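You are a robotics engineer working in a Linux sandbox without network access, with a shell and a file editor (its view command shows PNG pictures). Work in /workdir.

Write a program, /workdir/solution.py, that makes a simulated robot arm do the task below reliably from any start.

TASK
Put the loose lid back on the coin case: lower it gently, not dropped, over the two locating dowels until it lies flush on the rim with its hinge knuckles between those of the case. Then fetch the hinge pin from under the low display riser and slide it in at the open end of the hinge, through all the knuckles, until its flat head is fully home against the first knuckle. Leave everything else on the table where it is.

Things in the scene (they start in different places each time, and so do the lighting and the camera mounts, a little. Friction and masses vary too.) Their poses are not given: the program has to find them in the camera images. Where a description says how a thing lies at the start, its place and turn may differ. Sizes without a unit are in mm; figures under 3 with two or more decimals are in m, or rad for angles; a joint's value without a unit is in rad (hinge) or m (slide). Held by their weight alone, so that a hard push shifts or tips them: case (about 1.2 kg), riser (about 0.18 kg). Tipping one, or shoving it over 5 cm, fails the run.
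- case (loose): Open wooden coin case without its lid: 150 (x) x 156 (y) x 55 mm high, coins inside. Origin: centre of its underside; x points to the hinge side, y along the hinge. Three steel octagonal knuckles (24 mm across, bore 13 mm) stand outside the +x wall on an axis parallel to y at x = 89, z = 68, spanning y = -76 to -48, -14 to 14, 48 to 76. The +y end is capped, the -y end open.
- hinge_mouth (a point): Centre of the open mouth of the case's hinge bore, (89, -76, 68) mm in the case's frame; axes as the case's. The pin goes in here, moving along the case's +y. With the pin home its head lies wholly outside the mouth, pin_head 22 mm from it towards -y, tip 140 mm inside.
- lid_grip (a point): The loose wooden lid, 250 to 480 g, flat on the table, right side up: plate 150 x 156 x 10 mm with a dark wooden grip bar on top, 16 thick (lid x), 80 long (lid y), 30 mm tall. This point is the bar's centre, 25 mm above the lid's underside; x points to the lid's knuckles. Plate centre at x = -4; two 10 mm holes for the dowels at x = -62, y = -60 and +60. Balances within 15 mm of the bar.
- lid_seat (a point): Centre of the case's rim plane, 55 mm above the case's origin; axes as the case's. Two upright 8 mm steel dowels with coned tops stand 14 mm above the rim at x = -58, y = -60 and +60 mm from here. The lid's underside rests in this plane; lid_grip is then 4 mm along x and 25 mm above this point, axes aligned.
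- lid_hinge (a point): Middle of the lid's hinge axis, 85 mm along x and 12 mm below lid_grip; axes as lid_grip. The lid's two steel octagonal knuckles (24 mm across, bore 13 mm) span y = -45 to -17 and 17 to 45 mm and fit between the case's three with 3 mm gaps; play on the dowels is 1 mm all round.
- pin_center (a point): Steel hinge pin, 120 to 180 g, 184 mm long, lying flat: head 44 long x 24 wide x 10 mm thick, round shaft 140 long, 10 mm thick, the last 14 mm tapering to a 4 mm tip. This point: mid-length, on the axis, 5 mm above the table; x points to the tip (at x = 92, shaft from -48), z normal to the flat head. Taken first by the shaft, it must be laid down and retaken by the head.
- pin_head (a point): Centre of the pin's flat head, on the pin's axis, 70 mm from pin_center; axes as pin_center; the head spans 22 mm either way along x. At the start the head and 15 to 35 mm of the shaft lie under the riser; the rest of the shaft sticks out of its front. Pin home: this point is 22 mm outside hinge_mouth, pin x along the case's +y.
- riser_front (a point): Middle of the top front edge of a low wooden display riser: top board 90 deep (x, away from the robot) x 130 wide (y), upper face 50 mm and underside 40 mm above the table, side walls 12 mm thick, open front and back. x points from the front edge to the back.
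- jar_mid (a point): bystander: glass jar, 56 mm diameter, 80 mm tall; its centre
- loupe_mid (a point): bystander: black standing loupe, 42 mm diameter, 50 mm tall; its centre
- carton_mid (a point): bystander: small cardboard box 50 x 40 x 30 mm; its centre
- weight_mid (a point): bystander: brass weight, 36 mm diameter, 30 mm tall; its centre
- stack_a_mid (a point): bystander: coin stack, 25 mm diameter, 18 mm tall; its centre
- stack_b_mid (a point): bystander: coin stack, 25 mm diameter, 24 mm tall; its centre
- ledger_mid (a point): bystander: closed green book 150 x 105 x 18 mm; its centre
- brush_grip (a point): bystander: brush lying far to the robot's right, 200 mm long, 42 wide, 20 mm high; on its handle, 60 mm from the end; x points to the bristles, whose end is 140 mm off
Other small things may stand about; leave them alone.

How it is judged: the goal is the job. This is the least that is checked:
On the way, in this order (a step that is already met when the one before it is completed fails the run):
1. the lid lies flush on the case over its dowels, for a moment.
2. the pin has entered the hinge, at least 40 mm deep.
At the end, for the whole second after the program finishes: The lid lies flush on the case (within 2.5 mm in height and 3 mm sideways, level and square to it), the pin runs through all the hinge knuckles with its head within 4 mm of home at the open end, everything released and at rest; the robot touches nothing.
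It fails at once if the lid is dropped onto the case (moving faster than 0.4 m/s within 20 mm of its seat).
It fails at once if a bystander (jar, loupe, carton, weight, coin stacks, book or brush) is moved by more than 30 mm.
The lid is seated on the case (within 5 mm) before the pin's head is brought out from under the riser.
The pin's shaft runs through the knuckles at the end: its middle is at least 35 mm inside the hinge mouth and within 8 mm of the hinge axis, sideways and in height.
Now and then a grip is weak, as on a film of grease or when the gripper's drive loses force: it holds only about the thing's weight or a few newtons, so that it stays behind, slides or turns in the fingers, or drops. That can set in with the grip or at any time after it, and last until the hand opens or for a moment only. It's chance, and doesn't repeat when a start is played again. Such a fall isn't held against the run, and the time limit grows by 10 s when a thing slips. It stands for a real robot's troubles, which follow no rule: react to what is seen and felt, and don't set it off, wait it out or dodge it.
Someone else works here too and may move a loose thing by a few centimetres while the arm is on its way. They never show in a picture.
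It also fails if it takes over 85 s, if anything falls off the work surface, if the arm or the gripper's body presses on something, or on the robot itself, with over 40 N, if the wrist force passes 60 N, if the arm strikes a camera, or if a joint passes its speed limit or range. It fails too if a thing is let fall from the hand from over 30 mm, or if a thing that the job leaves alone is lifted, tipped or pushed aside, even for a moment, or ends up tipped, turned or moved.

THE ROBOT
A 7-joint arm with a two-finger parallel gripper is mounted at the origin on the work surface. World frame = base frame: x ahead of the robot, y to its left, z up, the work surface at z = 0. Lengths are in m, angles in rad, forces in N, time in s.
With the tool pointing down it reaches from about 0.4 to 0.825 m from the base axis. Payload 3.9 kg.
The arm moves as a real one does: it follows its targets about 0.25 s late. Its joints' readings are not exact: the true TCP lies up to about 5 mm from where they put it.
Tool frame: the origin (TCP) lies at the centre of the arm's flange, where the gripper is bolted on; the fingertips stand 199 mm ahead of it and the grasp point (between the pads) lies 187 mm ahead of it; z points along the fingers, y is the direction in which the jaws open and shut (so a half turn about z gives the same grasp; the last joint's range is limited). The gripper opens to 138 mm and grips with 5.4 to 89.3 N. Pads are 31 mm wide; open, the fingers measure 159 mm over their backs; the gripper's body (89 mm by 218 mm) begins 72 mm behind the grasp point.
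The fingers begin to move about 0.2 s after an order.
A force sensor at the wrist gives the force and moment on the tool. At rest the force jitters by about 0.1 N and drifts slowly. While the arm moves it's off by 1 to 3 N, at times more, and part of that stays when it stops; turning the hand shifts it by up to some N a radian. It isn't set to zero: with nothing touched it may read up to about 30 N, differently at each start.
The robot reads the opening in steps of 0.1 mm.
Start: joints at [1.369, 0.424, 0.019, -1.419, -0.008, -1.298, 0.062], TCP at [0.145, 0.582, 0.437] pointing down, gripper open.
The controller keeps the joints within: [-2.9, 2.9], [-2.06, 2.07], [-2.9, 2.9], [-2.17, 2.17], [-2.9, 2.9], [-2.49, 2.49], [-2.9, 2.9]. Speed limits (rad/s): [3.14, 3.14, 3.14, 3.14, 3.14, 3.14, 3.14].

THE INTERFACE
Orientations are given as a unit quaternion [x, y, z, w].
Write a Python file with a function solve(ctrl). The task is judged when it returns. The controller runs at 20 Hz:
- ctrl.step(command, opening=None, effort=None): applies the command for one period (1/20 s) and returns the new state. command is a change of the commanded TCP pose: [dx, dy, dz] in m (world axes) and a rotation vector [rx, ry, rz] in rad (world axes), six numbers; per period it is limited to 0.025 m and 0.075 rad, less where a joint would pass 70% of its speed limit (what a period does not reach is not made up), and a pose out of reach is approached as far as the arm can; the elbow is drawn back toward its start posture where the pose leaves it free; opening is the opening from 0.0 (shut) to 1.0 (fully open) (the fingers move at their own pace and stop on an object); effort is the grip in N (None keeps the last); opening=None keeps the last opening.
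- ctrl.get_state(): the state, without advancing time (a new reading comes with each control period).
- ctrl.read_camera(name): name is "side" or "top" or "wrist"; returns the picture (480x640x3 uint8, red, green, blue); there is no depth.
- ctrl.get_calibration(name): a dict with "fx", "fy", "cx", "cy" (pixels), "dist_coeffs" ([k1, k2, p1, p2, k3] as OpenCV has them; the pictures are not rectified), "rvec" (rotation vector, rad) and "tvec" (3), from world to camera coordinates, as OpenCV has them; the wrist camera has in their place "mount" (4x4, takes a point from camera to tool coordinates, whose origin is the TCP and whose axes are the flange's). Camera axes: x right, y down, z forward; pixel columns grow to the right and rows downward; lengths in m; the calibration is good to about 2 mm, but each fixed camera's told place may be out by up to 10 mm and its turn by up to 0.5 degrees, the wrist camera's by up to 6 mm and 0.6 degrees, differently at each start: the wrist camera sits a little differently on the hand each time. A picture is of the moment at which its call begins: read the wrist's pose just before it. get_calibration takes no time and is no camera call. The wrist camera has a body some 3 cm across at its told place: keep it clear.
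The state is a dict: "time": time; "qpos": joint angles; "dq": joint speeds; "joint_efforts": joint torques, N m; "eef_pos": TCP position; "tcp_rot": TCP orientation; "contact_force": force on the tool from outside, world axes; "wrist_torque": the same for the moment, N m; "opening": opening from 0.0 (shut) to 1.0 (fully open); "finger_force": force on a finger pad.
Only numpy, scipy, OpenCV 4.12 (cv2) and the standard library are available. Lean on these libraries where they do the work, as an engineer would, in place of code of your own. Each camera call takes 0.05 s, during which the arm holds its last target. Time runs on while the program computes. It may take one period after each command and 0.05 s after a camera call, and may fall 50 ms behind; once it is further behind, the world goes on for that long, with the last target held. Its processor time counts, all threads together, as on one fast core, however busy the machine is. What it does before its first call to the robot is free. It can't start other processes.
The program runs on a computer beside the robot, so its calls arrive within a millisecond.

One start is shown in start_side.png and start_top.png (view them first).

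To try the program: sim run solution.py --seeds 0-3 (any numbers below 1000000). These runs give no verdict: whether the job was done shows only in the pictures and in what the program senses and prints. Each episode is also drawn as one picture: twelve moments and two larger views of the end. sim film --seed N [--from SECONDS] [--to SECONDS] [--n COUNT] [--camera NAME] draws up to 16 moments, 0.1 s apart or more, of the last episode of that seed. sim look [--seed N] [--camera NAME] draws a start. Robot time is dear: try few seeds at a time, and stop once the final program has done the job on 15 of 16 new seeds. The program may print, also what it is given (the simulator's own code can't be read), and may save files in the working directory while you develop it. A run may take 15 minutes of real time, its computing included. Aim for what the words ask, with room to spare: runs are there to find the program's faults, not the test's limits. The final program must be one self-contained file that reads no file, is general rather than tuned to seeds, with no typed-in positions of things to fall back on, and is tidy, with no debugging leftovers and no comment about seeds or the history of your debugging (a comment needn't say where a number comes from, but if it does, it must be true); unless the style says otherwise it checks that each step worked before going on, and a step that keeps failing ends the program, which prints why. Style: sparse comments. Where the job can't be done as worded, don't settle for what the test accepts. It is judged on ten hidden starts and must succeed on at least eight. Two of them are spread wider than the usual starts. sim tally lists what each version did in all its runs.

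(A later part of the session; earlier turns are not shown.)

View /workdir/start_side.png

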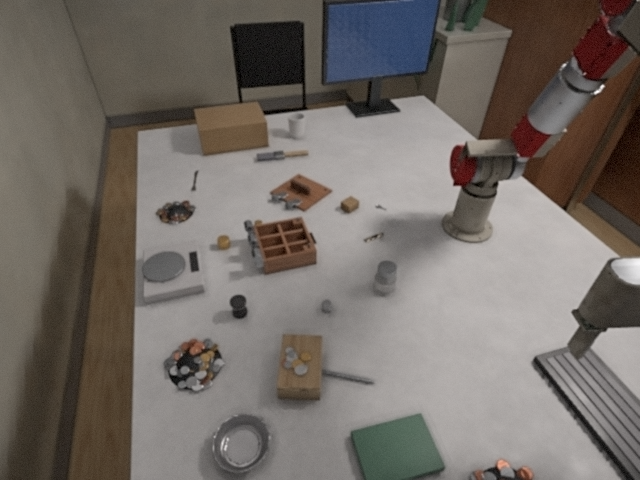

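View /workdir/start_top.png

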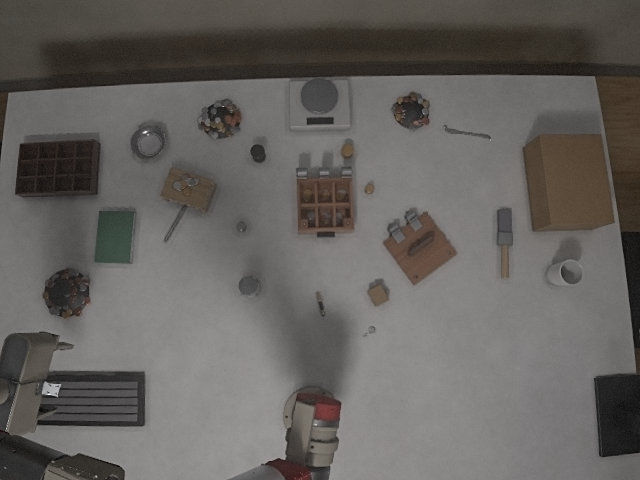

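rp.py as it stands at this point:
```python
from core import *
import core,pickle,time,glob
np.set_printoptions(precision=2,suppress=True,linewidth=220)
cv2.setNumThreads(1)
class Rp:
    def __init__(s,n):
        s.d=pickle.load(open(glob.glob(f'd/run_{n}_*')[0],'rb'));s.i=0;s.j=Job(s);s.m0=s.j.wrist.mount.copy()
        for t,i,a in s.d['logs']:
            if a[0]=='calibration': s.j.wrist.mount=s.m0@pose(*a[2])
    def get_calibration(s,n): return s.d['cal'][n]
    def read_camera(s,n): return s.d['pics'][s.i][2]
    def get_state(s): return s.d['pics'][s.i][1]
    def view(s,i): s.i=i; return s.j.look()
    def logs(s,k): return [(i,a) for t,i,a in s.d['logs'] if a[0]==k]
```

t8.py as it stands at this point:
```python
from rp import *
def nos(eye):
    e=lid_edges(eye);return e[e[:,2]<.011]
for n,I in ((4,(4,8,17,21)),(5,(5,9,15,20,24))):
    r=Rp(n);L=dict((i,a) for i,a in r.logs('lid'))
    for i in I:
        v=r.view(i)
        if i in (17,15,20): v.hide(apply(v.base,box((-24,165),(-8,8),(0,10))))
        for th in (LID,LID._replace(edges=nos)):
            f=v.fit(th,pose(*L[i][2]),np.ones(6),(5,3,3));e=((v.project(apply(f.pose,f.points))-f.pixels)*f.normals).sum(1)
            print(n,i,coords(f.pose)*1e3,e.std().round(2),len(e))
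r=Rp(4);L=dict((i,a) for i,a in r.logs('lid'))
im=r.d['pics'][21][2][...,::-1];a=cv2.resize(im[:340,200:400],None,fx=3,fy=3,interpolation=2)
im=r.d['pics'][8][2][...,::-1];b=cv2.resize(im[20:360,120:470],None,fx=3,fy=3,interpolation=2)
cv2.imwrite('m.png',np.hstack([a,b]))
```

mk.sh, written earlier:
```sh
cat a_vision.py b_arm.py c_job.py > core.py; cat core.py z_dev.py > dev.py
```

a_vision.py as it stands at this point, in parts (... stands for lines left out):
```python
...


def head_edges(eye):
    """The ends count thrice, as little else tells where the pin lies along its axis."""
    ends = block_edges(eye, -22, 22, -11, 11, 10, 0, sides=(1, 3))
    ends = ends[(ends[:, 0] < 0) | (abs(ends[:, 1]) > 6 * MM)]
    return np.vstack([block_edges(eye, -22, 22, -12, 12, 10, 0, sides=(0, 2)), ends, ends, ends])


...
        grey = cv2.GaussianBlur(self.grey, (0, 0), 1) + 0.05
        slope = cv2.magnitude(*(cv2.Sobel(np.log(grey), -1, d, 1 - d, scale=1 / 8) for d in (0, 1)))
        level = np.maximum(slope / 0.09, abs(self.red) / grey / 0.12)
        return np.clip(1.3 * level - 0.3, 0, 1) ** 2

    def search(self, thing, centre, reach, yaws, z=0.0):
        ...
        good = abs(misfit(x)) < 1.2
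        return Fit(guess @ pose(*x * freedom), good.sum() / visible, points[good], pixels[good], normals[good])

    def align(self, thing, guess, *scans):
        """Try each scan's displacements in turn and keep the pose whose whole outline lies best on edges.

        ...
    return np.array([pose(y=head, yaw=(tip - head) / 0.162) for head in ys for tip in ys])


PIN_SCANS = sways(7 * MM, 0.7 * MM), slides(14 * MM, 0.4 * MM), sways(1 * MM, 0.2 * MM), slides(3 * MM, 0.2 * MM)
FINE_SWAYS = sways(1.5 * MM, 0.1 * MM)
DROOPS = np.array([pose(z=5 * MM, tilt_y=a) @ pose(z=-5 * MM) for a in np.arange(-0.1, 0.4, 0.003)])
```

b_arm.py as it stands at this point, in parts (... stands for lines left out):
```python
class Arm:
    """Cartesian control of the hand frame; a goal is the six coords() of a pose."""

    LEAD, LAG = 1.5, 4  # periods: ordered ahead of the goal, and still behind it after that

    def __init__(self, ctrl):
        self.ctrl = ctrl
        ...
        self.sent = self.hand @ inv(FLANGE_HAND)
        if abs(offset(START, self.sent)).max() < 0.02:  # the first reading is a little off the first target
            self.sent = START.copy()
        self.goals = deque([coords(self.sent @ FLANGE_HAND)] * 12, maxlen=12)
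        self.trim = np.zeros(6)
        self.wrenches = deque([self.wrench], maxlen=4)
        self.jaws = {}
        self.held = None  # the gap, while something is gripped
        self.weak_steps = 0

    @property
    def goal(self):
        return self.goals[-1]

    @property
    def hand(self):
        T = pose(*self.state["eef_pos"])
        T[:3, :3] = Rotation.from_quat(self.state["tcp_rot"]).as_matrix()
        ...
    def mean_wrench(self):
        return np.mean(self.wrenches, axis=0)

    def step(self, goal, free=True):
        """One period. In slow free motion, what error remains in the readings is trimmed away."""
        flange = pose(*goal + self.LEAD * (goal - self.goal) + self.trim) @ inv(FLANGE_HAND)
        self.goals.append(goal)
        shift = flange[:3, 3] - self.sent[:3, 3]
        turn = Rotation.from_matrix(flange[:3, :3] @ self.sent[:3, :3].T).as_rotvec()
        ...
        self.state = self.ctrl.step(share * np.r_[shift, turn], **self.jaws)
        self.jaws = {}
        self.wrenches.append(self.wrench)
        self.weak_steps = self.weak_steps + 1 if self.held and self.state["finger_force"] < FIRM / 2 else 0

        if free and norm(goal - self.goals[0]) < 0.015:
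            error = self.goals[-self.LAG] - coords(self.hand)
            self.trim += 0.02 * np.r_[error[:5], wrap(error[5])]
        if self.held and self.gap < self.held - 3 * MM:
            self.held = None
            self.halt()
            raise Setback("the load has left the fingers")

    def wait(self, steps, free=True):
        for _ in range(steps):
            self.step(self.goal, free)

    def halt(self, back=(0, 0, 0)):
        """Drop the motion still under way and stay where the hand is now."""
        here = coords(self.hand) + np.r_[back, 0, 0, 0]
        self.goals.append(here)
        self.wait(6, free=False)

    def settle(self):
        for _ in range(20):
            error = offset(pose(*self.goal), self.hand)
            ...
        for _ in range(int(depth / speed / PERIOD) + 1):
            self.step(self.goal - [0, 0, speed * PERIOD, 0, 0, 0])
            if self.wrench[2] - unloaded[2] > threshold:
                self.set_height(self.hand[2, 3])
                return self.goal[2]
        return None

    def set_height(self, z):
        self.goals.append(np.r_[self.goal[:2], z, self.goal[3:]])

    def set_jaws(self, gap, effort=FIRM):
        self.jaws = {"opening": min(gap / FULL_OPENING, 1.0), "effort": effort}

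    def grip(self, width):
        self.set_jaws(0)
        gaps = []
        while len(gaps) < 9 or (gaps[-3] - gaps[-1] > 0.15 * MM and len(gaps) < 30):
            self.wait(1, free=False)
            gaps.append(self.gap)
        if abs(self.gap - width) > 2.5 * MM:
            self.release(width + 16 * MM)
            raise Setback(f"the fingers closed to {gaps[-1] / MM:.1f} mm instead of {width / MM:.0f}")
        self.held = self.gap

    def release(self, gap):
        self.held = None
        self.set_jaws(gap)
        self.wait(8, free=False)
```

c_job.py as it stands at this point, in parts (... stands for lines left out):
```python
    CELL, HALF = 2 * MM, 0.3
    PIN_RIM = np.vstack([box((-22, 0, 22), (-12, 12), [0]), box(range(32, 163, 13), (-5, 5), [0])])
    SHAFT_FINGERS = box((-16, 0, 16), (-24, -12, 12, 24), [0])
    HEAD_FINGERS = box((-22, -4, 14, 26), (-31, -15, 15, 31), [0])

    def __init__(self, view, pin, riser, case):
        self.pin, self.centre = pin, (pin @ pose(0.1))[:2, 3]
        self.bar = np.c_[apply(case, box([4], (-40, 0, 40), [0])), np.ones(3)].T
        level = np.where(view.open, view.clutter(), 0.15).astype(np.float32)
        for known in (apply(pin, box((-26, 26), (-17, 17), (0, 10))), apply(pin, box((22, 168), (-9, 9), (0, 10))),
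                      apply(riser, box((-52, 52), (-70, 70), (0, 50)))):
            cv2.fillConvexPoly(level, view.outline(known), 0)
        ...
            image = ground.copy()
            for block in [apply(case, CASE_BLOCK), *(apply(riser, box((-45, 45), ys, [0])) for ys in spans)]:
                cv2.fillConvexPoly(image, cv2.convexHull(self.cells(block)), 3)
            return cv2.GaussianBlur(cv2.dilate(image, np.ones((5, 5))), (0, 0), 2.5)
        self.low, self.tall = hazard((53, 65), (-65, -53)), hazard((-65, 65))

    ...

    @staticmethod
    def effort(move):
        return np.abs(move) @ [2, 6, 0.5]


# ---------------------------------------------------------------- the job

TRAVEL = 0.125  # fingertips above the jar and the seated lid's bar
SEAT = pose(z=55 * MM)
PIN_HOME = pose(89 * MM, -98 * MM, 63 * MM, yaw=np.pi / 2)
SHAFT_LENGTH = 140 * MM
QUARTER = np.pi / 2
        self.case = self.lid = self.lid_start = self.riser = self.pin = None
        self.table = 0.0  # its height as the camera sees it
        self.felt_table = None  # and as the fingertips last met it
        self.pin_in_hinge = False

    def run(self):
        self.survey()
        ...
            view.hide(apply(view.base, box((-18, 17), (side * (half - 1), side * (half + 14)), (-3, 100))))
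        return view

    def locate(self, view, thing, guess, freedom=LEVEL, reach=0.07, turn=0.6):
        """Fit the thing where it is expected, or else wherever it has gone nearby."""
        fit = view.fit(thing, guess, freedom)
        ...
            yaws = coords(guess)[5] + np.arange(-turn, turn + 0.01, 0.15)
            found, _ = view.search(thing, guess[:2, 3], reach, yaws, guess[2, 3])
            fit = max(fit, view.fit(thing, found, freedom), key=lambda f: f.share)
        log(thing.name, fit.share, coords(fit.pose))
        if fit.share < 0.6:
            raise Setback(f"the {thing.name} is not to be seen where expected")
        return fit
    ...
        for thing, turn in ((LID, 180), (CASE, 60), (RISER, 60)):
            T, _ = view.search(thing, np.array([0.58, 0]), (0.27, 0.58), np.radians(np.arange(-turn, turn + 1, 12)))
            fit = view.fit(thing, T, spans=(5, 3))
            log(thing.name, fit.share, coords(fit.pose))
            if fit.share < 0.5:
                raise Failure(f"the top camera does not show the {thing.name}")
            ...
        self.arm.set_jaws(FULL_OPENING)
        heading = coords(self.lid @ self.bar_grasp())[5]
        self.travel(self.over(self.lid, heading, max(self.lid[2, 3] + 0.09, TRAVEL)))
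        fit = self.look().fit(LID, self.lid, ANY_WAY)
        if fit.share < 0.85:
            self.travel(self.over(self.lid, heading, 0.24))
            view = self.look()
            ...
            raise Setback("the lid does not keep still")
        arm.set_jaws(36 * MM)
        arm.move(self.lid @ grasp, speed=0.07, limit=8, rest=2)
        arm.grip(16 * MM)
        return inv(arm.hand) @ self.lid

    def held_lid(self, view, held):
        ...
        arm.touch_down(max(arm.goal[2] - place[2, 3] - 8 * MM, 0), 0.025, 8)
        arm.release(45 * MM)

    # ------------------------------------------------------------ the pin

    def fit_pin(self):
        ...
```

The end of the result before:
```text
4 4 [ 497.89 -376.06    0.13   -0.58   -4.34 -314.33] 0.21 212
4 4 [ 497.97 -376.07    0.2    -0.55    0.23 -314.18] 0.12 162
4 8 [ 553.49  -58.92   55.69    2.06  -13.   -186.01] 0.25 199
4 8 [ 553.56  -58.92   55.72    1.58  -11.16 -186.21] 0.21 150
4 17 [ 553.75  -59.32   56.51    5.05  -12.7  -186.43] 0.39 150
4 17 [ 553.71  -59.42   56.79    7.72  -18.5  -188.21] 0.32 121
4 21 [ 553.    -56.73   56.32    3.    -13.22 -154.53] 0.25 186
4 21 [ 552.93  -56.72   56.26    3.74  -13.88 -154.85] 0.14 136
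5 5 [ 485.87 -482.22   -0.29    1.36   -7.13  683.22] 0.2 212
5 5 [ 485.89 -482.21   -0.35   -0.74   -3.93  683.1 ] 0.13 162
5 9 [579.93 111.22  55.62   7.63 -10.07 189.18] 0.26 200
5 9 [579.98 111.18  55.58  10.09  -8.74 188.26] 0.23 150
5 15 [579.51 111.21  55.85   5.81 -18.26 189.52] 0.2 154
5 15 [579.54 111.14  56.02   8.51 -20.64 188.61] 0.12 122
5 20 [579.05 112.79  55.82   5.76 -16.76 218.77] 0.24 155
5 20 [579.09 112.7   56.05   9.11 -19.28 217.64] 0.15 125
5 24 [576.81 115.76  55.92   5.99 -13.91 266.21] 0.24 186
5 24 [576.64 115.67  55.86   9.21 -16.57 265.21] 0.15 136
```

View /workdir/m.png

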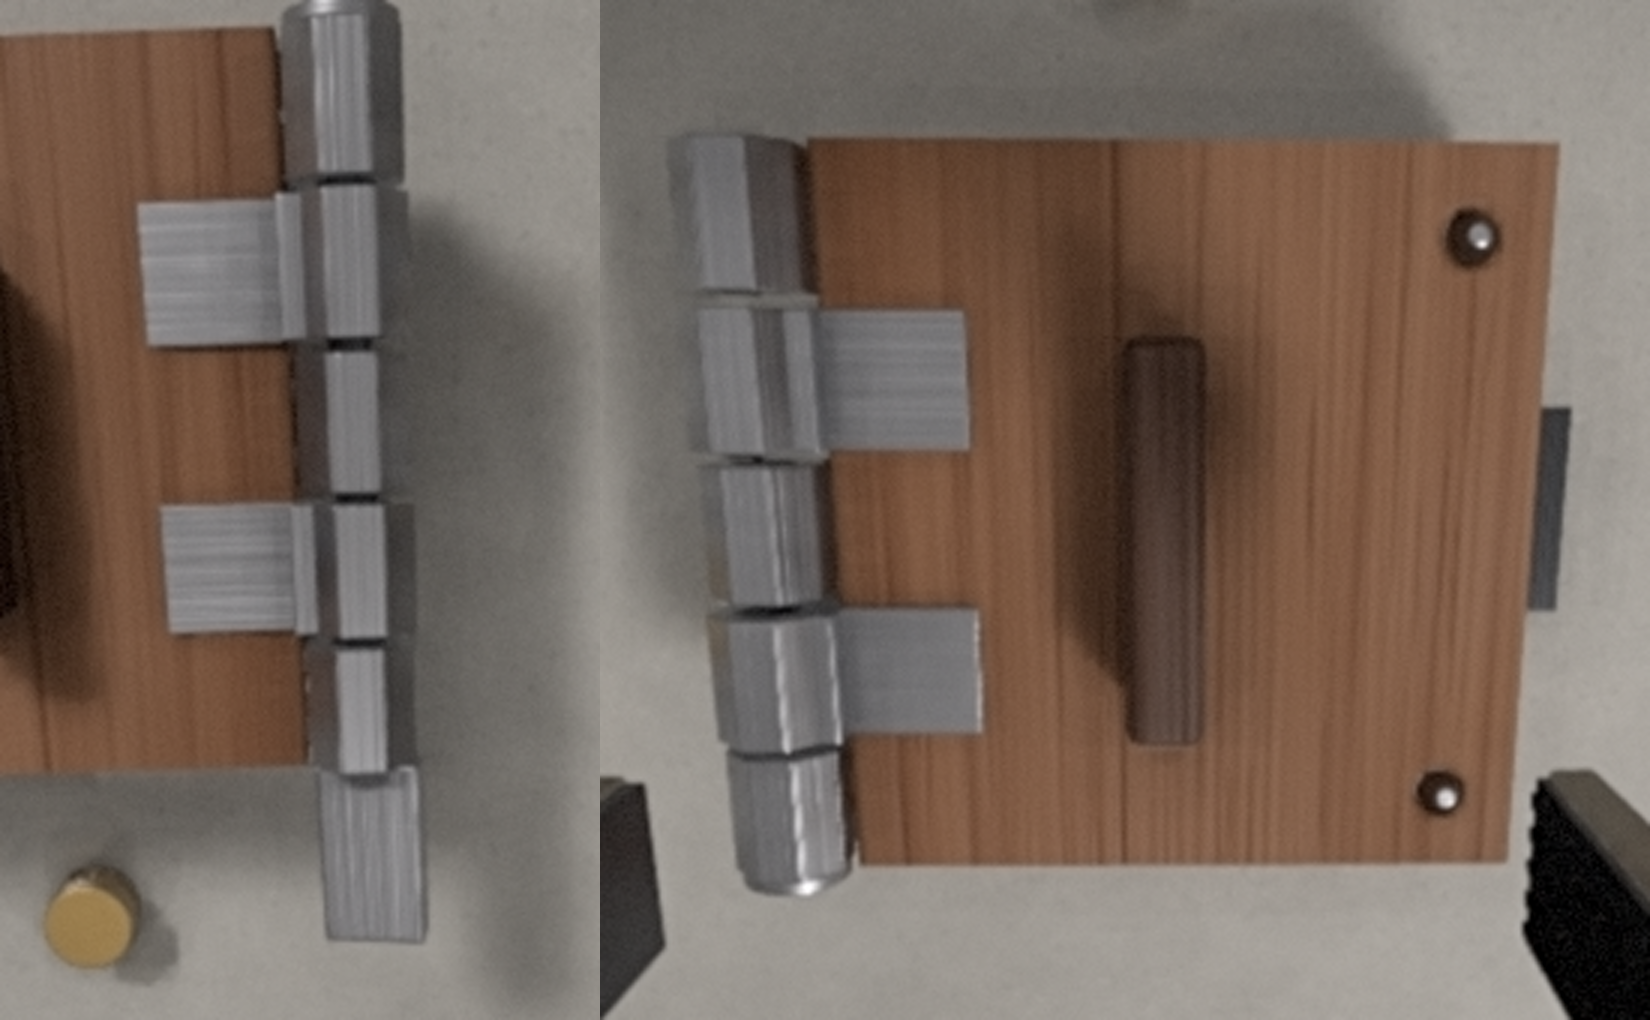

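```bash
cd /workdir; cat > t8.py <<'E'
from rp import *
def z(n,i,x0,x1,y0,y1,f):
    im=Rp(n).d['pics'][i][2][y0:y1,x0:x1,::-1];return cv2.resize(np.clip(im*1.7,0,255).astype(np.uint8),None,fx=f,fy=f,interpolation=2)
cv2.imwrite('m.png',np.hstack([z(5,11,450,600,10,260,4),z(5,12,510,640,0,333,3)[:999],z(3,17,30,280,0,250,4)][::2]+[cv2.resize(z(5,12,510,640,0,333,3),(390,1000))]))
E
python3 t8.py
```

View /workdir/m.png

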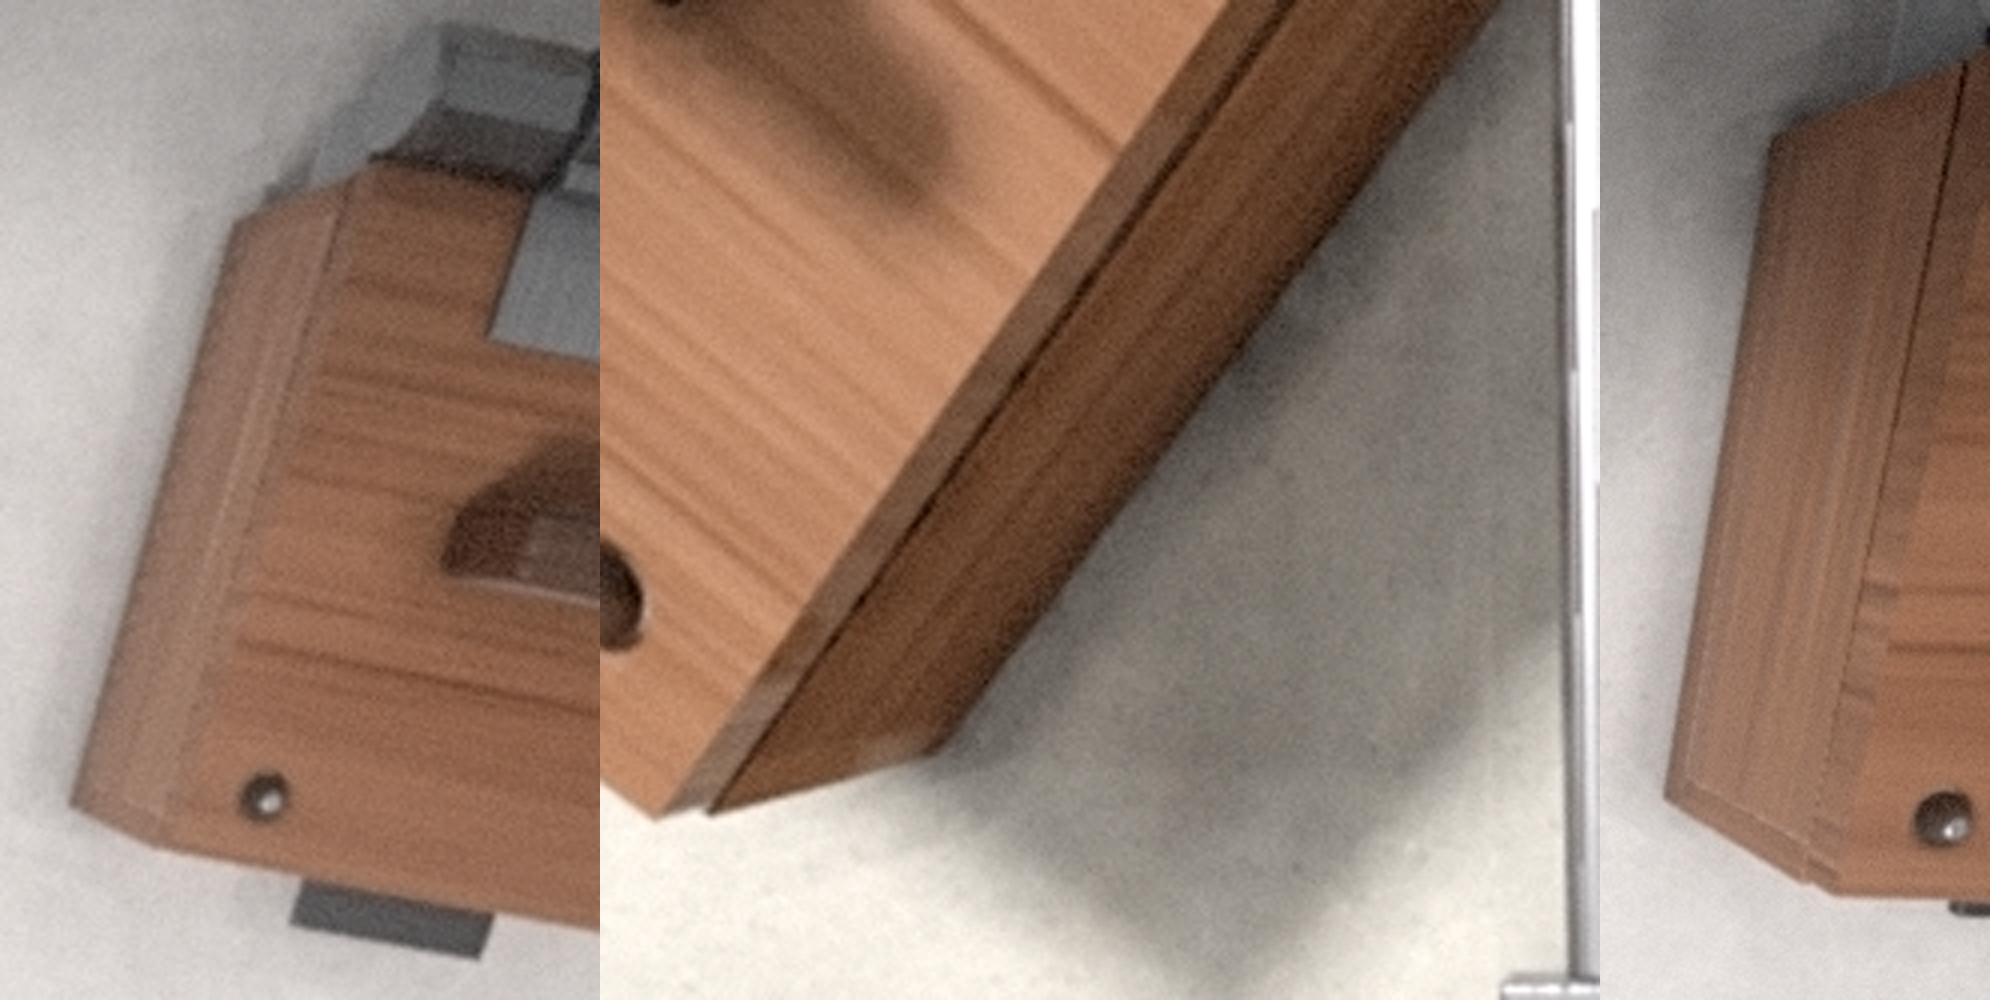

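```bash
cd /workdir; python3 - <<'E'
def sub(s,a,b):
    assert s.count(a)==1,(s.count(a),a);return s.replace(a,b)
s=open('a_vision.py').read()
s=sub(s,'''    """The ends count thrice, as little else tells where the pin lies along its axis."""
''','')
s=sub(s,"ends, ends, ends])","ends, ends])")
s=sub(s,"np.clip(1.3 * level - 0.3, 0, 1) ** 2","np.clip(1.4 * level - 0.4, 0, 1) ** 2")
s=s[:s.index('PIN_SCANS =')]+'''LYING_SCANS = sways(7 * MM, 0.7 * MM), slides(14 * MM, 0.4 * MM), sways(1 * MM, 0.2 * MM), slides(3 * MM, 0.2 * MM)
HELD_SCANS = sways(4 * MM, 0.4 * MM), slides(9 * MM, 0.2 * MM), sways(0.8 * MM, 0.08 * MM)
'''
open('a_vision.py','w').write(s)

s=open('b_arm.py').read()
s=sub(s,"    LEAD, LAG = 1.5, 4  # periods: ordered ahead of the goal, and still behind it after that\n","    LEAD = 1.5  # periods by which the orders run ahead of the goal, against the arm's lag\n")
s=sub(s,"        self.goals = deque([coords(self.sent @ FLANGE_HAND)] * 12, maxlen=12)\n","        self.goal = coords(self.sent @ FLANGE_HAND)\n")
s=sub(s,'''    @property
    def goal(self):
        return self.goals[-1]

''','')
s=sub(s,'''    def step(self, goal, free=True):
        """One period. In slow free motion, what error remains in the readings is trimmed away."""
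''','''    def step(self, goal):
''')
s=sub(s,"self.goals.append(goal)","self.goal = goal")
s=sub(s,'''        self.weak_steps = 0
''','''        self.effort = FIRM
        self.weak_steps = 0
        self.faltered = False  # the finger force has dipped since the grip began
''')
a=s.index("        self.weak_steps = self.weak_steps + 1");b=s.index("        if self.held and self.gap")
s=s[:a]+'''        weak = self.held and self.state["finger_force"] < 0.8 * self.effort
        self.weak_steps = self.weak_steps + 1 if weak else 0
        self.faltered = self.faltered or weak
'''+s[b:]
s=sub(s,'''    def wait(self, steps, free=True):
        for _ in range(steps):
            self.step(self.goal, free)''','''    def wait(self, steps):
        for _ in range(steps):
            self.step(self.goal)''')
s=sub(s,'''        here = coords(self.hand) + np.r_[back, 0, 0, 0]
        self.goals.append(here)
''','''        self.goal = coords(self.hand) + np.r_[back, 0, 0, 0]
''')
s=s.replace(", free=False)",")")
a=s.index("    def settle");b=s.index("    def move")
s=s[:a]+'''    def settle(self, tolerance=0.6 * MM):
        """Wait until the hand is at its goal; an error that outlasts the joints' friction is trimmed away."""
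        for step in range(1, 70):
            error = self.goal - coords(self.hand)
            error[5] = wrap(error[5])
            if norm(error * [1, 1, 0.4, 0.12, 0.12, 0.12]) < tolerance:
                return
            if step % 30 == 0:
                self.trim += error
            self.wait(1)

'''+s[b:]
s=sub(s,'''                self.set_height(self.hand[2, 3])
''','''                self.goal[2] = self.hand[2, 3]
''')
s=sub(s,'''    def set_height(self, z):
        self.goals.append(np.r_[self.goal[:2], z, self.goal[3:]])

''','')
s=sub(s,'''        self.jaws = {"opening"''','''        self.effort = effort
        self.jaws = {"opening"''')
a=s.index("    def grip(");b=s.index("    def release")
s=s[:a]+'''    def grip(self, width):
        """Close on a thing of that width. Returns the hand's pose as the pads met it."""
        self.set_jaws(0)
        gaps, met = [], self.hand
        while len(gaps) < 9 or (gaps[-3] - gaps[-1] > 0.15 * MM and len(gaps) < 30):
            still_open = self.gap > width + 0.5 * MM
            self.wait(1)
            gaps.append(self.gap)
            met = self.hand if still_open else met
        if abs(self.gap - width) > 2.5 * MM:
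            self.release(width + 16 * MM)
            raise Setback(f"the fingers closed to {gaps[-1] / MM:.1f} mm instead of {width / MM:.0f}")
        self.held, self.faltered = self.gap, False
        return met

'''+s[b:]
open('b_arm.py','w').write(s)

s=open('c_job.py').read()
s=sub(s,'''apply(pin, box((-26, 26), (-17, 17), (0, 10))), apply(pin, box((22, 168), (-9, 9), (0, 10))),''','''apply(pin, box((-29, 29), (-20, 20), (0, 10))), apply(pin, box((22, 172), (-13, 13), (0, 10))),''')
s=sub(s,"cv2.GaussianBlur(cv2.dilate(image, np.ones((5, 5))), (0, 0), 2.5)","cv2.GaussianBlur(cv2.dilate(image, np.ones((5, 5))), (0, 0), 3.5)")
s=sub(s,"(-31, -15, 15, 31)","(-33, -16, 16, 33)")
s=sub(s,"[2, 6, 0.5]","[2, 8, 0.8]")
s=sub(s,'''SEAT = pose(z=55 * MM)
PIN_HOME = pose(89 * MM,''','''SEAT = pose(-0.7 * MM, 0, 55 * MM)  # within the dowels' play, clear of the brackets that stand proud of the rim
PIN_HOME = pose(88.7 * MM,''')
s=sub(s,"        self.pin_in_hinge = False\n","        self.head_is_free = self.pin_in_hinge = False\n")
s=sub(s,'''        fit = self.look().fit(LID, self.lid, ANY_WAY)
''','''        fit = self.look().refit(LID, self.lid, ANY_WAY)
''')
a=s.index("    def locate(self");b=s.index("        log(thing.name, fit.share, coords(fit.pose))\n        if fit.share < 0.6")
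s=s[:a]+'''    def locate(self, view, thing, guess, freedom=LEVEL):
        fit = view.refit(thing, guess, freedom)
'''+s[b:]
s=sub(s,'''        arm.grip(16 * MM)
        return inv(arm.hand) @ self.lid''','''        return inv(arm.grip(16 * MM)) @ self.lid''')
s=s.replace(", free=False)",")")
s=s[:s.index("    # ------------------------------------------------------------ the pin")]+'''    # ------------------------------------------------------------ the pin on the table

    def fit_pin(self):
        if self.pin_in_hinge:
            self.insert_pin(self.retake_head())
        else:
            held = self.fetch_pin()
            try:
                held = self.bring_pin(held)
                self.insert_pin(held)
            except Setback:
                if not self.pin_in_hinge:
                    self.put_pin_back(held)
                raise
        gap = self.head_gap()
        if gap > 2 * MM:
            raise Setback(f"the pin's head is {gap / MM:.0f} mm short of home")

    def fetch_pin(self):
        """Get the pin gripped by its head. Returns its pose in the hand."""
        if not self.head_is_free:
            above = self.pin @ pose(0.12, yaw=np.pi)
            if heading_margin(above) < heading_margin(self.pin) - 1:
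                above = self.pin @ pose(0.07)
            ground = self.find_pin(upright(above, 0.25))
            if ground.head_hazard(self.pin) > 0.5:
                self.draw_pin(*ground.plan_draw())
        self.head_is_free = False
        for _ in range(3):
            planned = self.pin
            if self.find_pin(upright(self.pin @ pose(45 * MM), TRAVEL)).head_hazard(self.pin) > 1.3:
                raise Setback("the pin's head is not free to be taken")
            if shifted(planned, self.pin) < 20 * MM:
                break
        self.reach_to_table(self.pin @ pose(-1 * MM), 44 * MM)
        hand = self.arm.grip(24 * MM)
        self.pin = upright(hand @ pose(offset(hand, self.pin)[0]), self.felt_table)
        return inv(hand) @ self.pin

    def find_pin(self, viewpoint):
        """Look for the pin from there, first where it is expected. Returns the ground around it."""
        arm = self.arm
        if arm.goal[2] < 0.08:
            arm.move(upright(pose(*arm.goal), 0.10), speed=0.3, rest=0)
        arm.set_jaws(FULL_OPENING)
        self.travel(viewpoint, min(TRAVEL, viewpoint[2, 3] + 0.02))
        view = self.look()
        view.hide(apply(self.case, CASE_BLOCK))
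        x, y = offset(view.base, self.riser)[:2]
        if 0 < x < 0.15 and abs(y) < 0.15:
            riser = view.refit(RISER, self.riser, LEVEL)
            log("riser", riser.share, coords(riser.pose))
            if riser.share > 0.7:
                self.riser = riser.pose
        view.hide(apply(self.riser, RISER_BLOCK))
        middle = (self.pin @ pose(70 * MM))[:2, 3]
        for reach, turn in ((0.06, 0.36), (0.17, np.pi)):
            yaws = coords(self.pin)[5] + np.arange(-turn, turn + 0.01, 0.06)
            found, likeness = view.search(PIN, middle, reach, yaws, self.table)
            pin, score = view.align(PIN, found, *LYING_SCANS)
            log("pin", likeness, score, coords(pin), offset(self.pin, pin))
            if likeness > 0.55 and score > 0.35:
                self.pin = pin
                return Ground(view, pin, self.riser, self.case)
        raise Setback("the pin is not to be seen")

    def reach_to_table(self, T, gap):
        """Put the fingers astride T, feel for the table and stop just above it."""
        arm = self.arm
        floor, doubt = (self.table, 7 * MM) if self.felt_table is None else (self.felt_table, 4 * MM)
        arm.set_jaws(gap)
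        arm.move(upright(T, 0.085), upright(T, floor + 17 * MM), speed=BRISK, limit=8, rest=2)
        arm.settle(3 * MM)
        contact = arm.touch_down(17 * MM - doubt, 0.022, 4)
        if contact is None:
            contact = arm.touch_down(2 * doubt, 0.009)
        log("table", contact, self.table, offset(upright(T, contact or 0), arm.hand))
        if contact is None or contact > floor + doubt:
            arm.halt((0, 0, 3 * MM))
            raise Setback("the fingertips do not reach the table beside the pin")
        self.felt_table = contact
        arm.goal[2] += 1 * MM

    def draw_pin(self, along, path):
        """Take the pin by its shaft, lead it along the path just off the table and lay it down."""
        arm = self.arm
        planned, grasp = self.pin, pose(along, yaw=np.pi)
        self.find_pin(upright(planned @ grasp, 0.105))
        if shifted(planned, self.pin) > 15 * MM:
            raise Setback("the pin has been moved")
        self.reach_to_table(self.pin @ grasp, 28 * MM)
        arm.grip(10 * MM)
        z = arm.goal[2]
        try:
            arm.move(*(upright(T @ grasp, z + 2 * MM) for T in [planned, *path]), speed=0.12, limit=8, rest=0)
            arm.move(upright(pose(*arm.goal), z + 0.5 * MM), speed=0.02, rest=2)
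            self.pin = path[-1]
        finally:
            arm.release(26 * MM)

    def put_pin_back(self, held):
        """Lay a badly held pin where it was taken: on an arc about its tip's place, whatever its droop."""
        arm = self.arm
        if not arm.held:
            self.pin = upright(arm.hand @ held, self.table)
            return
        place = raised(self.pin, 0.5 * MM) @ inv(held)
        arc = [place @ pose(0.162 * (1 - np.cos(a)), 0, 0.162 * np.sin(a)) for a in np.arange(1.2, 0.15, -0.1)]
        try:
            if norm(arm.goal[:2] - place[:2, 3]) > 0.02:
                self.travel(arc[0], 0.2, speed=0.3, rest=0, heed_grip=False)
                arm.move(*arc, speed=BRISK, rest=0, heed_grip=False)
            arm.move(raised(place, 12 * MM), speed=0.06, rest=0, heed_grip=False)
            arm.move(place, speed=0.02, limit=12, heed_grip=False)
            self.head_is_free = True
        finally:
            if not arm.held:
                self.pin = upright(arm.hand @ held, self.table)
            arm.release(44 * MM)

    # ------------------------------------------------------------ the pin in the hand and in the hinge

    def held_pin(self, view, held, before=None):
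        """The pin's pose in the hand. The camera sits to one side, so a droop shows as a swing to the right."""
        pin, score = view.align(PIN, view.base @ held, *HELD_SCANS)
        seen = inv(view.base) @ pin
        swing = (seen @ pose(0.12))[1, 3]
        log("held pin", score, offset(np.eye(4), seen), np.array([swing]), self.arm.faltered)
        if (self.arm.faltered or score < 0.38 or not -0.5 * MM < swing < 2.5 * MM
                or before is not None and abs(swing - (before @ pose(0.12))[1, 3]) > 0.5 * MM):
            raise Setback("the pin has slipped in the fingers")
        return seen

    def locate_hinge(self, view):
        """The closed case shows only its lid, so follow that."""
        lid = self.locate(view, LID, self.lid, ON_TABLE).pose
        log("lid moved", offset(self.lid, lid))
        self.case, self.lid = lid @ inv(self.lid) @ self.case, lid

    def pin_home(self):
        return upright(self.case @ PIN_HOME, self.felt_table + PIN_HOME[2, 3])

    def bring_pin(self, held):
        """Carry the pin over the case for a last look at it, then onto the hinge's axis."""
        arm = self.arm
        arm.move(raised(pose(*arm.goal), 35 * MM), speed=0.1, rest=3)
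        seen = self.held_pin(self.look(), held)
        for _ in range(3):
            planned = self.lid
            self.travel(upright(self.lid @ pose(45 * MM, -60 * MM, yaw=QUARTER), 0.155), 0.14, speed=0.3)
            view = self.look()
            seen = self.held_pin(view, held, seen)
            view.hide(apply(view.base @ held, box((-24, 165), (-8, 8), (0, 10))))
            self.locate_hinge(view)
            if shifted(planned, self.lid) < 10 * MM:
                break
        start = self.pin_home() @ pose(-SHAFT_LENGTH - 26 * MM) @ inv(seen)
        arm.move(raised(start, 0.055), start, speed=0.25)
        arm.settle(1.2 * MM)
        last = self.held_pin(self.look(), held, seen)
        return seen @ pose(*offset(seen, last) / 2)

    def slide_pin(self, line, held):
        """Push the pin along the line until it is home or stopped, yielding to loads from the side."""
        arm = self.arm
        x = offset(line, pose(*arm.goal) @ held)[0]
        unloaded, speed, ending = arm.mean_wrench, 0.005, False
        while x < 2.5 * MM:
            x += speed * PERIOD
            arm.step(coords(line @ pose(x) @ inv(held)))
            depth = SHAFT_LENGTH + offset(line, arm.hand @ held)[0]
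            if depth < -7 * MM or (depth > SHAFT_LENGTH - 4 * MM and not ending):
                unloaded, ending = arm.mean_wrench, depth > 0
            force, moment = (arm.mean_wrench - unloaded).reshape(2, 3) @ line[:3, :3]
            log("push", offset(self.pin_home(), arm.hand @ held), force, moment)
            if depth < 0 and arm.faltered:
                arm.halt()
                break
            limit = 0.8 if depth < 25 * MM or ending else 1.6
            if (-force[0] > limit and moment[1] > 0.1) or norm(force) > 10:
                if ending:
                    arm.wait(3)
                else:
                    arm.halt(-line[:3, 0] * MM)
                break
            # The moment gives the sideways force with less noise than the force reading does.
            side = np.array([moment[0] / FLANGE_HAND[2, 3], force[2]])
            slack = np.array([0.25, 0.7])
            line = line @ pose(0, *np.clip(1.5 * (side - np.clip(side, -slack, slack)), -3, 3) * MM * PERIOD)
            wanted = 0.022 if depth < 20 * MM else 0.04 if x < -8 * MM else 0.007
            speed += np.clip(wanted - speed, -0.012, 0.004)
        else:
            arm.wait(3)
        return line

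    def insert_pin(self, held):
        arm = self.arm
        line = self.pin_home()
        try:
            for _ in range(3):
                line = self.slide_pin(line, held)
                x = offset(line, arm.hand @ held)[0]
                log("slid", x)
                astray = x < -SHAFT_LENGTH + 25 * MM
                if x > -40 * MM:
                    self.locate_hinge(self.look())
                    x, aside = offset(self.pin_home(), arm.hand @ held)[:2]
                    log("from home", x, aside)
                    astray = abs(aside) > 4 * MM
                if astray:
                    self.pin_in_hinge = False
                    arm.move(line @ pose(-SHAFT_LENGTH - 15 * MM) @ inv(held), speed=0.07, heed_grip=False)
                    raise Setback("the pin does not enter the hinge")
                if x > -1.5 * MM:
                    break
                line = pose(*arm.goal) @ held @ pose(-x)
                arm.set_jaws(0, 25)  # lets a wedged pin turn in the fingers
        except Setback:
            if not arm.held:
                self.pin_in_hinge = offset(line, arm.hand @ held)[0] > -SHAFT_LENGTH + 25 * MM
                arm.release(34 * MM)
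            raise
        self.pin_in_hinge = True
        arm.release(34 * MM)

    def head_gap(self):
        """How far the head of the pin in the hinge is from home, seen from above."""
        arm = self.arm
        arm.move(upright(pose(*arm.goal), 0.11), speed=0.3, rest=0)
        arm.set_jaws(FULL_OPENING)
        arm.move(upright(self.lid @ pose(55 * MM, -105 * MM, yaw=QUARTER), 0.19))
        view = self.look()
        self.locate_hinge(view)
        home = self.case @ PIN_HOME
        places = np.array([pose(x, y) for x in np.arange(-120, 2.1, 0.5) * MM for y in np.arange(-4, 4.1, 1) * MM])
        head, score = view.align(HEAD, home, places)
        log("head", score, offset(home, head))
        if score < 0.3:
            self.pin_in_hinge, self.pin = False, upright(home @ pose(-0.1), self.table)
            raise Setback("the pin is not in the hinge")
        self.pin = head
        return -offset(home, head)[0]

    def retake_head(self):
        """Grip the head of a pin that is part of the way in. Returns the pin's pose in the hand."""
        arm = self.arm
        gap = self.head_gap()
        # Overhanging, the pin hangs in the bore's play with its head low.
        sag = 3 * MM / max(SHAFT_LENGTH - gap - 10 * MM, 28 * MM) if gap > 25 * MM else 0
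        x, y = offset(self.pin_home(), self.pin)[:2]
        pin = self.pin_home() @ pose(22 * MM, y, -1.5 * MM, tilt_y=-sag) @ pose(x - 22 * MM)
        grasp = pin @ pose(-4 * MM)
        arm.set_jaws(40 * MM)
        arm.move(raised(grasp, 0.06), raised(grasp, 0.016), speed=BRISK, limit=8, rest=2)
        arm.settle(2 * MM)
        arm.move(grasp, speed=0.025, limit=5)
        held = inv(arm.grip(24 * MM)) @ pin
        arm.set_jaws(0, 25)
        arm.move(self.pin_home() @ pose(x) @ inv(held), speed=0.02, limit=10)
        return held


def solve(ctrl):
    try:
        Job(ctrl).run()
    except Failure as failure:
        print(f"Stopped: {failure}.")
'''
open('c_job.py','w').write(s)
s=open('a_vision.py').read()
s=sub(s,'''    def align(''','''    def refit(self, thing, guess, freedom):
        """Fit the thing where it is expected, or else wherever it has gone nearby."""
        fit = self.fit(thing, guess, freedom)
        if fit.share < 0.85:
            yaws = coords(guess)[5] + np.arange(-0.6, 0.61, 0.15)
            found, _ = self.search(thing, guess[:2, 3], 0.07, yaws, guess[2, 3])
            fit = max(fit, self.fit(thing, found, freedom), key=lambda f: f.share)
        return fit

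    def align(''')
open('a_vision.py','w').write(s)
E
sh mk.sh; time sim run dev.py --seeds 2-4
```

```text
seed 2: ran (55.28 s, 1.58 s of it while the program computed)
  peaks (forces smoothed over 0.04 s; joint_speed as a share of its limit): {'wrist_N': 24.22, 'joint_speed': 0.63}; upsets: ['lid was moved 19 mm at 7.9 s']
  printed:
    0.0 #0 lid 1 [599.3 -334.6 0.0 -0.0 -0.0 -2163.1]
    0.0 #0 case 1 [443.7 -89.2 0.0 -0.0 0.0 -173.0]
    0.0 #0 riser 1 [546.1 220.2 0.0 0.0 0.0 -12.3]
    3.3 #1 case 1 [437.6 -91.3 -0.4 0.0 -0.1 -161.8]
    5.0 #2 case 1 [431.6 -88.4 -0.6 -0.0 -0.2 -162.7]
    6.8 #3 case 1 [432.8 -81.5 -0.6 -0.2 0.1 -162.3]
    6.8 #3 calibration 0.2257 [-1.4 -4.6 -1.6 1.0 -2.2 0.3] [4.3 -3.7 -0.2 -0.4 -1.1 -0.6]
    8.4 #4 lid 1 [611.2 -337.7 -0.4 -3.5 0.0 -2154.7] [214.0 -220.2 -55.5 -3.1 0.5 -1991.8]
    9.4 #5 lid 1 [611.4 -337.6 -0.3 -0.2 0.3 -2156.4]
    11.7 #6 held lid 0.9701 [-0.6 -0.2 -0.6 4.0 -1.4 -2.8] [0.1 0.7 -18.3 -0.1 -1.0 -1574.6]
    13.9 #7 held lid 0.6716 [0.0 -0.0 0.2 4.6 2.3 -0.5] [0.1 0.7 -17.9 0.1 -1.3 -1574.5]
    13.9 #7 case 1 [436.2 -86.1 -0.2 -0.5 -1.0 -159.9]
    16.0 #7 settled [0.2 0.4 29.0 0.1 -0.0 0.1]
    18.0 #7 contact 0.0009055 [0.2 -0.3 0.9 -1.4 -0.1 0.1]
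    19.8 #8 lid 0.9704 [437.2 -85.7 55.3 -4.0 -13.7 -161.3] [1.6 0.5 0.5 -1.4 -13.1 -1.4]
    21.6 #9 riser 1 [535.6 222.5 -3.0 0.0 0.0 -13.1]
    21.6 #9 pin 0.6941 0.5785 [544.1 229.9 -0.2 -0.0 0.0 3332.8] [4.1 -9.7 -0.2 0.0 0.0 203.5]
    21.6 #9 draw 0.1 2.319 0.12 0 -0.75 2.5 0.06132
    23.1 #10 riser 1 [536.1 222.5 -2.8 0.2 0.1 -12.4]
    23.1 #10 pin 0.6693 0.4389 [538.8 235.0 -0.2 -0.0 0.0 3340.8] [4.2 -6.0 0.0 -0.0 0.0 8.0]
    25.6 #10 table 0.0004175 -0.0001668 [-0.1 0.3 0.0 -0.1 0.2 0.7]
    27.1 s, fitting the pin: the hand met 9 N on its way
    27.7 s, fitting the pin: the hand met 24 N on its way
    29.6 #11 riser 1 [535.7 222.5 -2.9 0.2 0.1 -12.0]
    29.6 #11 pin 0.695 0.5304 [538.7 221.3 -0.2 -0.0 0.0 3320.9] [2.9 13.5 0.0 -0.0 0.0 -19.9]
    29.6 #11 draw 0.095 2.049 0.12 0 -0.75 1 0.01551
    31.2 #12 riser 1 [536.2 222.6 -2.7 0.4 0.2 -12.5]
    31.2 #12 pin 0.6611 0.4425 [533.9 226.9 -0.2 -0.0 0.0 3335.1] [3.7 -6.4 0.0 -0.0 0.0 14.2]
    33.5 #12 table 0.0004513 -0.0001668 [-0.1 0.5 0.0 0.6 0.1 0.1]
    35.1 s, fitting the pin: the hand met 10 N on its way
    35.7 s, fitting the pin: the hand met 24 N on its way
    37.6 #13 riser 1 [535.8 222.6 -3.0 0.4 0.2 -12.2]
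    37.6 #13 pin 0.7259 0.5863 [527.7 217.1 -0.2 -0.0 0.0 3240.4] [8.0 8.4 0.0 -0.0 0.0 -94.7]
    37.6 #13 draw 0.08 1.417 0.09 0 -0.3 1 0.03768
    39.2 #14 riser 1 [536.2 222.7 -2.8 0.6 0.2 -12.7]
    39.2 #14 pin 0.6604 0.473 [527.8 215.8 -0.2 -0.0 0.0 3232.3] [0.1 1.3 0.0 -0.0 0.0 -8.1]
    41.5 #14 table 0.0004433 -0.0001668 [-0.1 0.3 0.0 0.0 0.0 0.4]
    48.1 #15 pin 0.8496 0.5871 [432.2 203.9 -0.2 -0.0 0.0 2934.9] [5.0 5.5 0.0 -0.0 0.0 -5.6]
    50.7 #15 table 0.0004311 -0.0001668 [0.3 -0.2 0.0 0.1 -0.2 -0.3]
    51.9 #16 held pin 0.5836 [1.0 0.7 0.0 3.3 -5.1 -12.3] [-0.8] False
    54.0 s, fitting the pin: the pin has slipped in the fingers
    Stopped: fitting the pin went wrong 5 times.
    d/run_8_904.pkl end 53.9833
seed 3: ran (30.98 s, 4.18 s of it while the program computed)
  peaks (forces smoothed over 0.04 s; joint_speed as a share of its limit): {'wrist_N': 8.19, 'joint_speed': 0.54}; upsets: ['lid was moved 25 mm at 8.0 s']
  printed:
    0.0 #0 lid 1 [587.4 -426.8 0.0 -0.0 -0.0 -2281.3]
    0.0 #0 case 1 [565.5 38.3 0.0 0.0 0.0 34.4]
    0.0 #0 riser 1 [520.1 446.7 0.0 -0.0 0.0 325.0]
    3.2 #1 case 1 [563.7 47.4 3.1 -0.1 0.3 38.4]
    5.0 #2 case 1 [563.6 48.6 3.2 -0.0 0.3 39.5]
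    6.8 #3 case 1 [564.3 49.9 3.0 0.1 -0.1 40.5]
    6.8 #3 calibration 0.2197 [-1.4 0.3 1.8 5.4 5.4 3.2] [0.0 -1.4 1.2 -1.5 -0.4 -2.9]
    8.9 #4 lid 1 [576.0 -392.9 0.8 -5.9 2.8 -2272.6] [-4.3 -441.6 -56.0 -4.3 3.5 -2310.2]
    9.8 #5 lid 1 [575.8 -393.1 1.0 -0.2 0.1 -2274.5]
    12.1 #6 held lid 0.9021 [-2.3 -0.2 -0.8 5.7 -1.3 2.7] [0.3 0.5 -18.7 -0.4 -1.2 -1571.2]
    14.6 #7 held lid 0.6713 [0.0 0.2 -0.1 6.2 4.6 -0.4] [0.5 0.5 -18.5 -0.2 -1.4 -1570.4]
    14.6 #7 case 1 [564.1 48.1 1.2 -1.5 -0.5 35.7]
    17.2 #7 settled [-0.0 0.2 29.2 0.2 0.1 0.5]
    19.2 #7 contact 0.0006583 [0.4 -0.5 0.7 -1.9 -0.4 1.4]
    21.0 #8 lid 0.9754 [565.1 48.9 56.3 -2.9 -12.3 38.7] [1.7 0.7 0.1 -1.8 -11.7 2.9]
    22.9 #9 riser 1 [516.3 456.6 0.8 0.0 0.0 328.0]
    22.9 #9 pin 0.5693 0.3249 [476.5 446.2 1.2 -0.0 0.0 3369.4] [43.4 -13.5 1.2 -0.0 0.0 -97.2]
    22.9 #9 pin 0.573 0.3252 [476.5 446.3 1.2 -0.0 0.0 3370.1] [43.5 -13.5 1.2 -0.0 0.0 -96.4]
    22.9 s, fitting the pin: the pin is not to be seen
    24.4 #10 riser 1 [516.3 456.6 0.9 0.0 0.0 327.7]
    24.4 #10 pin 0.5702 0.3074 [466.7 444.6 1.2 -0.0 0.0 3381.7] [53.3 -15.0 1.2 -0.0 0.0 -84.8]
    24.4 #10 pin 0.573 0.3197 [475.8 447.5 1.2 -0.0 0.0 3391.1] [43.7 -14.9 1.2 -0.0 0.0 -75.4]
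    24.4 s, fitting the pin: the pin is not to be seen
    25.9 #11 riser 1 [516.2 456.6 0.8 0.1 0.1 327.8]
    25.9 #11 pin 0.5684 0.3068 [466.3 444.8 1.2 -0.0 0.0 3386.7] [53.7 -15.4 1.2 -0.0 0.0 -79.9]
    25.9 #11 pin 0.5713 0.3067 [466.2 444.6 1.2 -0.0 0.0 3383.7] [53.7 -15.3 1.2 -0.0 0.0 -82.8]
    25.9 s, fitting the pin: the pin is not to be seen
    27.4 #12 riser 1 [516.2 456.5 1.1 0.1 0.0 327.4]
    27.4 #12 pin 0.5685 0.3107 [468.8 445.1 1.2 -0.0 0.0 3382.3] [51.1 -14.9 1.2 -0.0 0.0 -84.2]
    27.4 #12 pin 0.571 0.3125 [468.7 445.3 1.2 -0.0 0.0 3385.0] [51.2 -15.1 1.2 -0.0 0.0 -81.6]
    27.4 s, fitting the pin: the pin is not to be seen
    28.9 #13 riser 1 [516.2 456.5 1.1 0.1 0.0 328.0]
    28.9 #13 pin 0.5724 0.3132 [467.5 444.9 1.2 -0.0 0.0 3384.2] [52.5 -15.1 1.2 -0.0 0.0 -82.3]
    28.9 #13 pin 0.5753 0.3133 [467.2 444.9 1.2 -0.0 0.0 3385.0] [52.8 -15.2 1.2 -0.0 0.0 -81.6]
    28.9 s, fitting the pin: the pin is not to be seen
    Stopped: fitting the pin went wrong 5 times.
    d/run_6_904.pkl end 28.8667
seed 4: ran (47.03 s, 1.18 s of it while the program computed)
  peaks (forces smoothed over 0.04 s; joint_speed as a share of its limit): {'wrist_N': 34.98, 'joint_speed': 0.55}
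  printed:
    0.0 #0 lid 1 [508.8 -202.3 -0.0 0.0 -0.0 -506.6]
    0.0 #0 case 1 [609.6 33.4 0.0 -0.0 0.0 -181.2]
    0.0 #0 riser 1 [600.9 282.8 0.0 -0.0 0.0 181.5]
    3.2 #1 case 1 [616.9 34.0 -4.2 0.0 -0.0 -155.5]
    4.9 #2 case 1 [617.4 34.3 -4.2 0.1 0.0 -155.2]
    6.7 #3 case 1 [617.5 34.5 -4.3 0.2 -0.1 -155.2]
    6.7 #3 calibration 0.1925 [-0.6 2.1 -2.2 5.0 2.3 2.2] [-0.0 -0.3 -1.8 0.2 -2.1 -1.7]
    8.2 #4 lid 1 [519.1 -205.4 -2.3 -0.3 -5.6 -487.1] [-58.9 -252.0 -55.4 0.4 -3.5 -330.2]
    9.2 #5 lid 0.9832 [519.1 -205.6 -2.2 0.0 -0.1 -488.2]
    11.5 #6 held lid 0.976 [-0.4 -0.2 -0.3 0.9 2.2 2.9] [0.1 -0.0 -17.2 1.6 1.0 1573.7]
    13.2 #7 held lid 0.7063 [-0.0 -0.1 0.0 2.4 -2.4 -0.4] [0.2 -0.1 -17.2 1.7 1.1 1573.5]
    13.2 #7 case 1 [617.2 33.8 -1.8 -0.1 -2.1 -157.2]
    14.6 #7 settled [-0.2 0.1 29.5 0.0 2.4 -0.5]
    15.2 #7 contact 0.02237 [-2.6 0.9 22.4 4.2 1.1 4.2]
    15.9 #8 held lid 0.976 [0.0 0.1 -0.0 1.3 1.2 0.3] [0.1 -0.1 -17.3 1.7 1.2 1573.8]
    16.7 #9 held lid 0.712 [-0.0 -0.1 0.1 1.3 -1.4 -0.1] [0.2 -0.1 -17.2 1.7 1.3 1573.7]
    16.7 #9 case 1 [617.2 33.8 -1.8 -0.1 -2.1 -156.9]
    19.0 #9 settled [-0.4 -0.1 29.3 0.3 0.2 0.2]
    21.2 #9 contact -0.0005713 [-0.0 -0.1 -0.6 0.1 -0.4 -2.0]
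    23.0 #10 lid 1 [616.2 34.2 52.5 0.6 -2.6 -157.6] [-0.3 0.2 -0.7 0.7 -0.4 -0.7]
    25.3 #11 riser 1 [604.0 287.5 -3.4 -0.0 -0.0 197.0]
    25.3 #11 pin 0.763 0.4451 [604.1 314.0 -1.8 -0.0 0.0 3549.6] [-6.8 -30.2 -1.8 -0.0 0.0 226.4]
    25.3 #11 draw 0.1 1.047 0.12 0.015 -0.6 0.4 0.0008024
    26.7 #12 riser 1 [604.5 286.9 -3.5 0.1 -0.0 196.8]
    26.7 #12 pin 0.7519 0.4503 [605.4 313.2 -1.8 -0.0 0.0 3542.8] [-0.9 1.3 0.0 -0.0 0.0 -6.8]
    28.9 #12 table 0.0006282 -0.001759 [-0.7 0.2 0.0 -0.2 0.9 0.6]
    30.2 s, fitting the pin: the grip has gone weak
    32.1 #13 riser 1 [604.2 287.6 -3.6 0.1 -0.1 197.9]
    32.1 #13 pin 0.7912 0.4876 [603.3 314.6 -1.8 -0.0 0.0 3534.7] [1.4 -2.1 0.0 -0.0 0.0 -8.0]
    32.1 #13 draw 0.095 1.053 0.12 0.015 -0.6 0.4 0.0003146
    33.5 #14 riser 1 [604.5 287.1 -3.4 0.2 -0.0 197.0]
    33.5 #14 pin 0.7894 0.4948 [602.4 314.8 -1.8 -0.0 0.0 3545.9] [0.7 -0.5 0.0 -0.0 0.0 11.1]
    35.8 #14 table 0.0006139 -0.001759 [0.0 0.3 0.0 0.0 -0.1 0.2]
    37.4 s, fitting the pin: the hand met 9 N on its way
    38.0 s, fitting the pin: the hand met 19 N on its way
    39.9 #15 riser 1 [604.2 287.6 -3.5 0.2 -0.1 198.0]
    39.9 #15 pin 0.7939 0.4836 [597.4 303.9 -1.8 -0.0 0.0 3405.5] [8.9 8.0 0.0 -0.0 0.0 -140.4]
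    39.9 #15 draw 0.085 0.6251 0.11 0 -0.45 1 1.241e-05
    41.2 #16 riser 1 [604.5 287.2 -3.4 0.3 -0.1 197.3]
    41.2 #16 pin 0.8039 0.4886 [595.2 303.3 -1.8 -0.0 0.0 3409.8] [2.3 0.0 0.0 -0.0 0.0 4.3]
    43.5 #16 table 0.0006139 -0.001759 [-0.0 0.3 0.0 0.1 -0.1 0.0]
    45.1 s, fitting the pin: the hand met 9 N on its way
    45.7 s, fitting the pin: the hand met 29 N on its way
    Stopped: fitting the pin went wrong 5 times.
    d/run_7_904.pkl end 45.725
seed 2 drawn, picture: /workdir/pics/film_9_2.png
seed 3 drawn, picture: /workdir/pics/film_9_3.png
seed 4 drawn, picture: /workdir/pics/film_9_4.png
3 run

real	0m58.837s
user	0m0.015s
sys	0m0.014s
```

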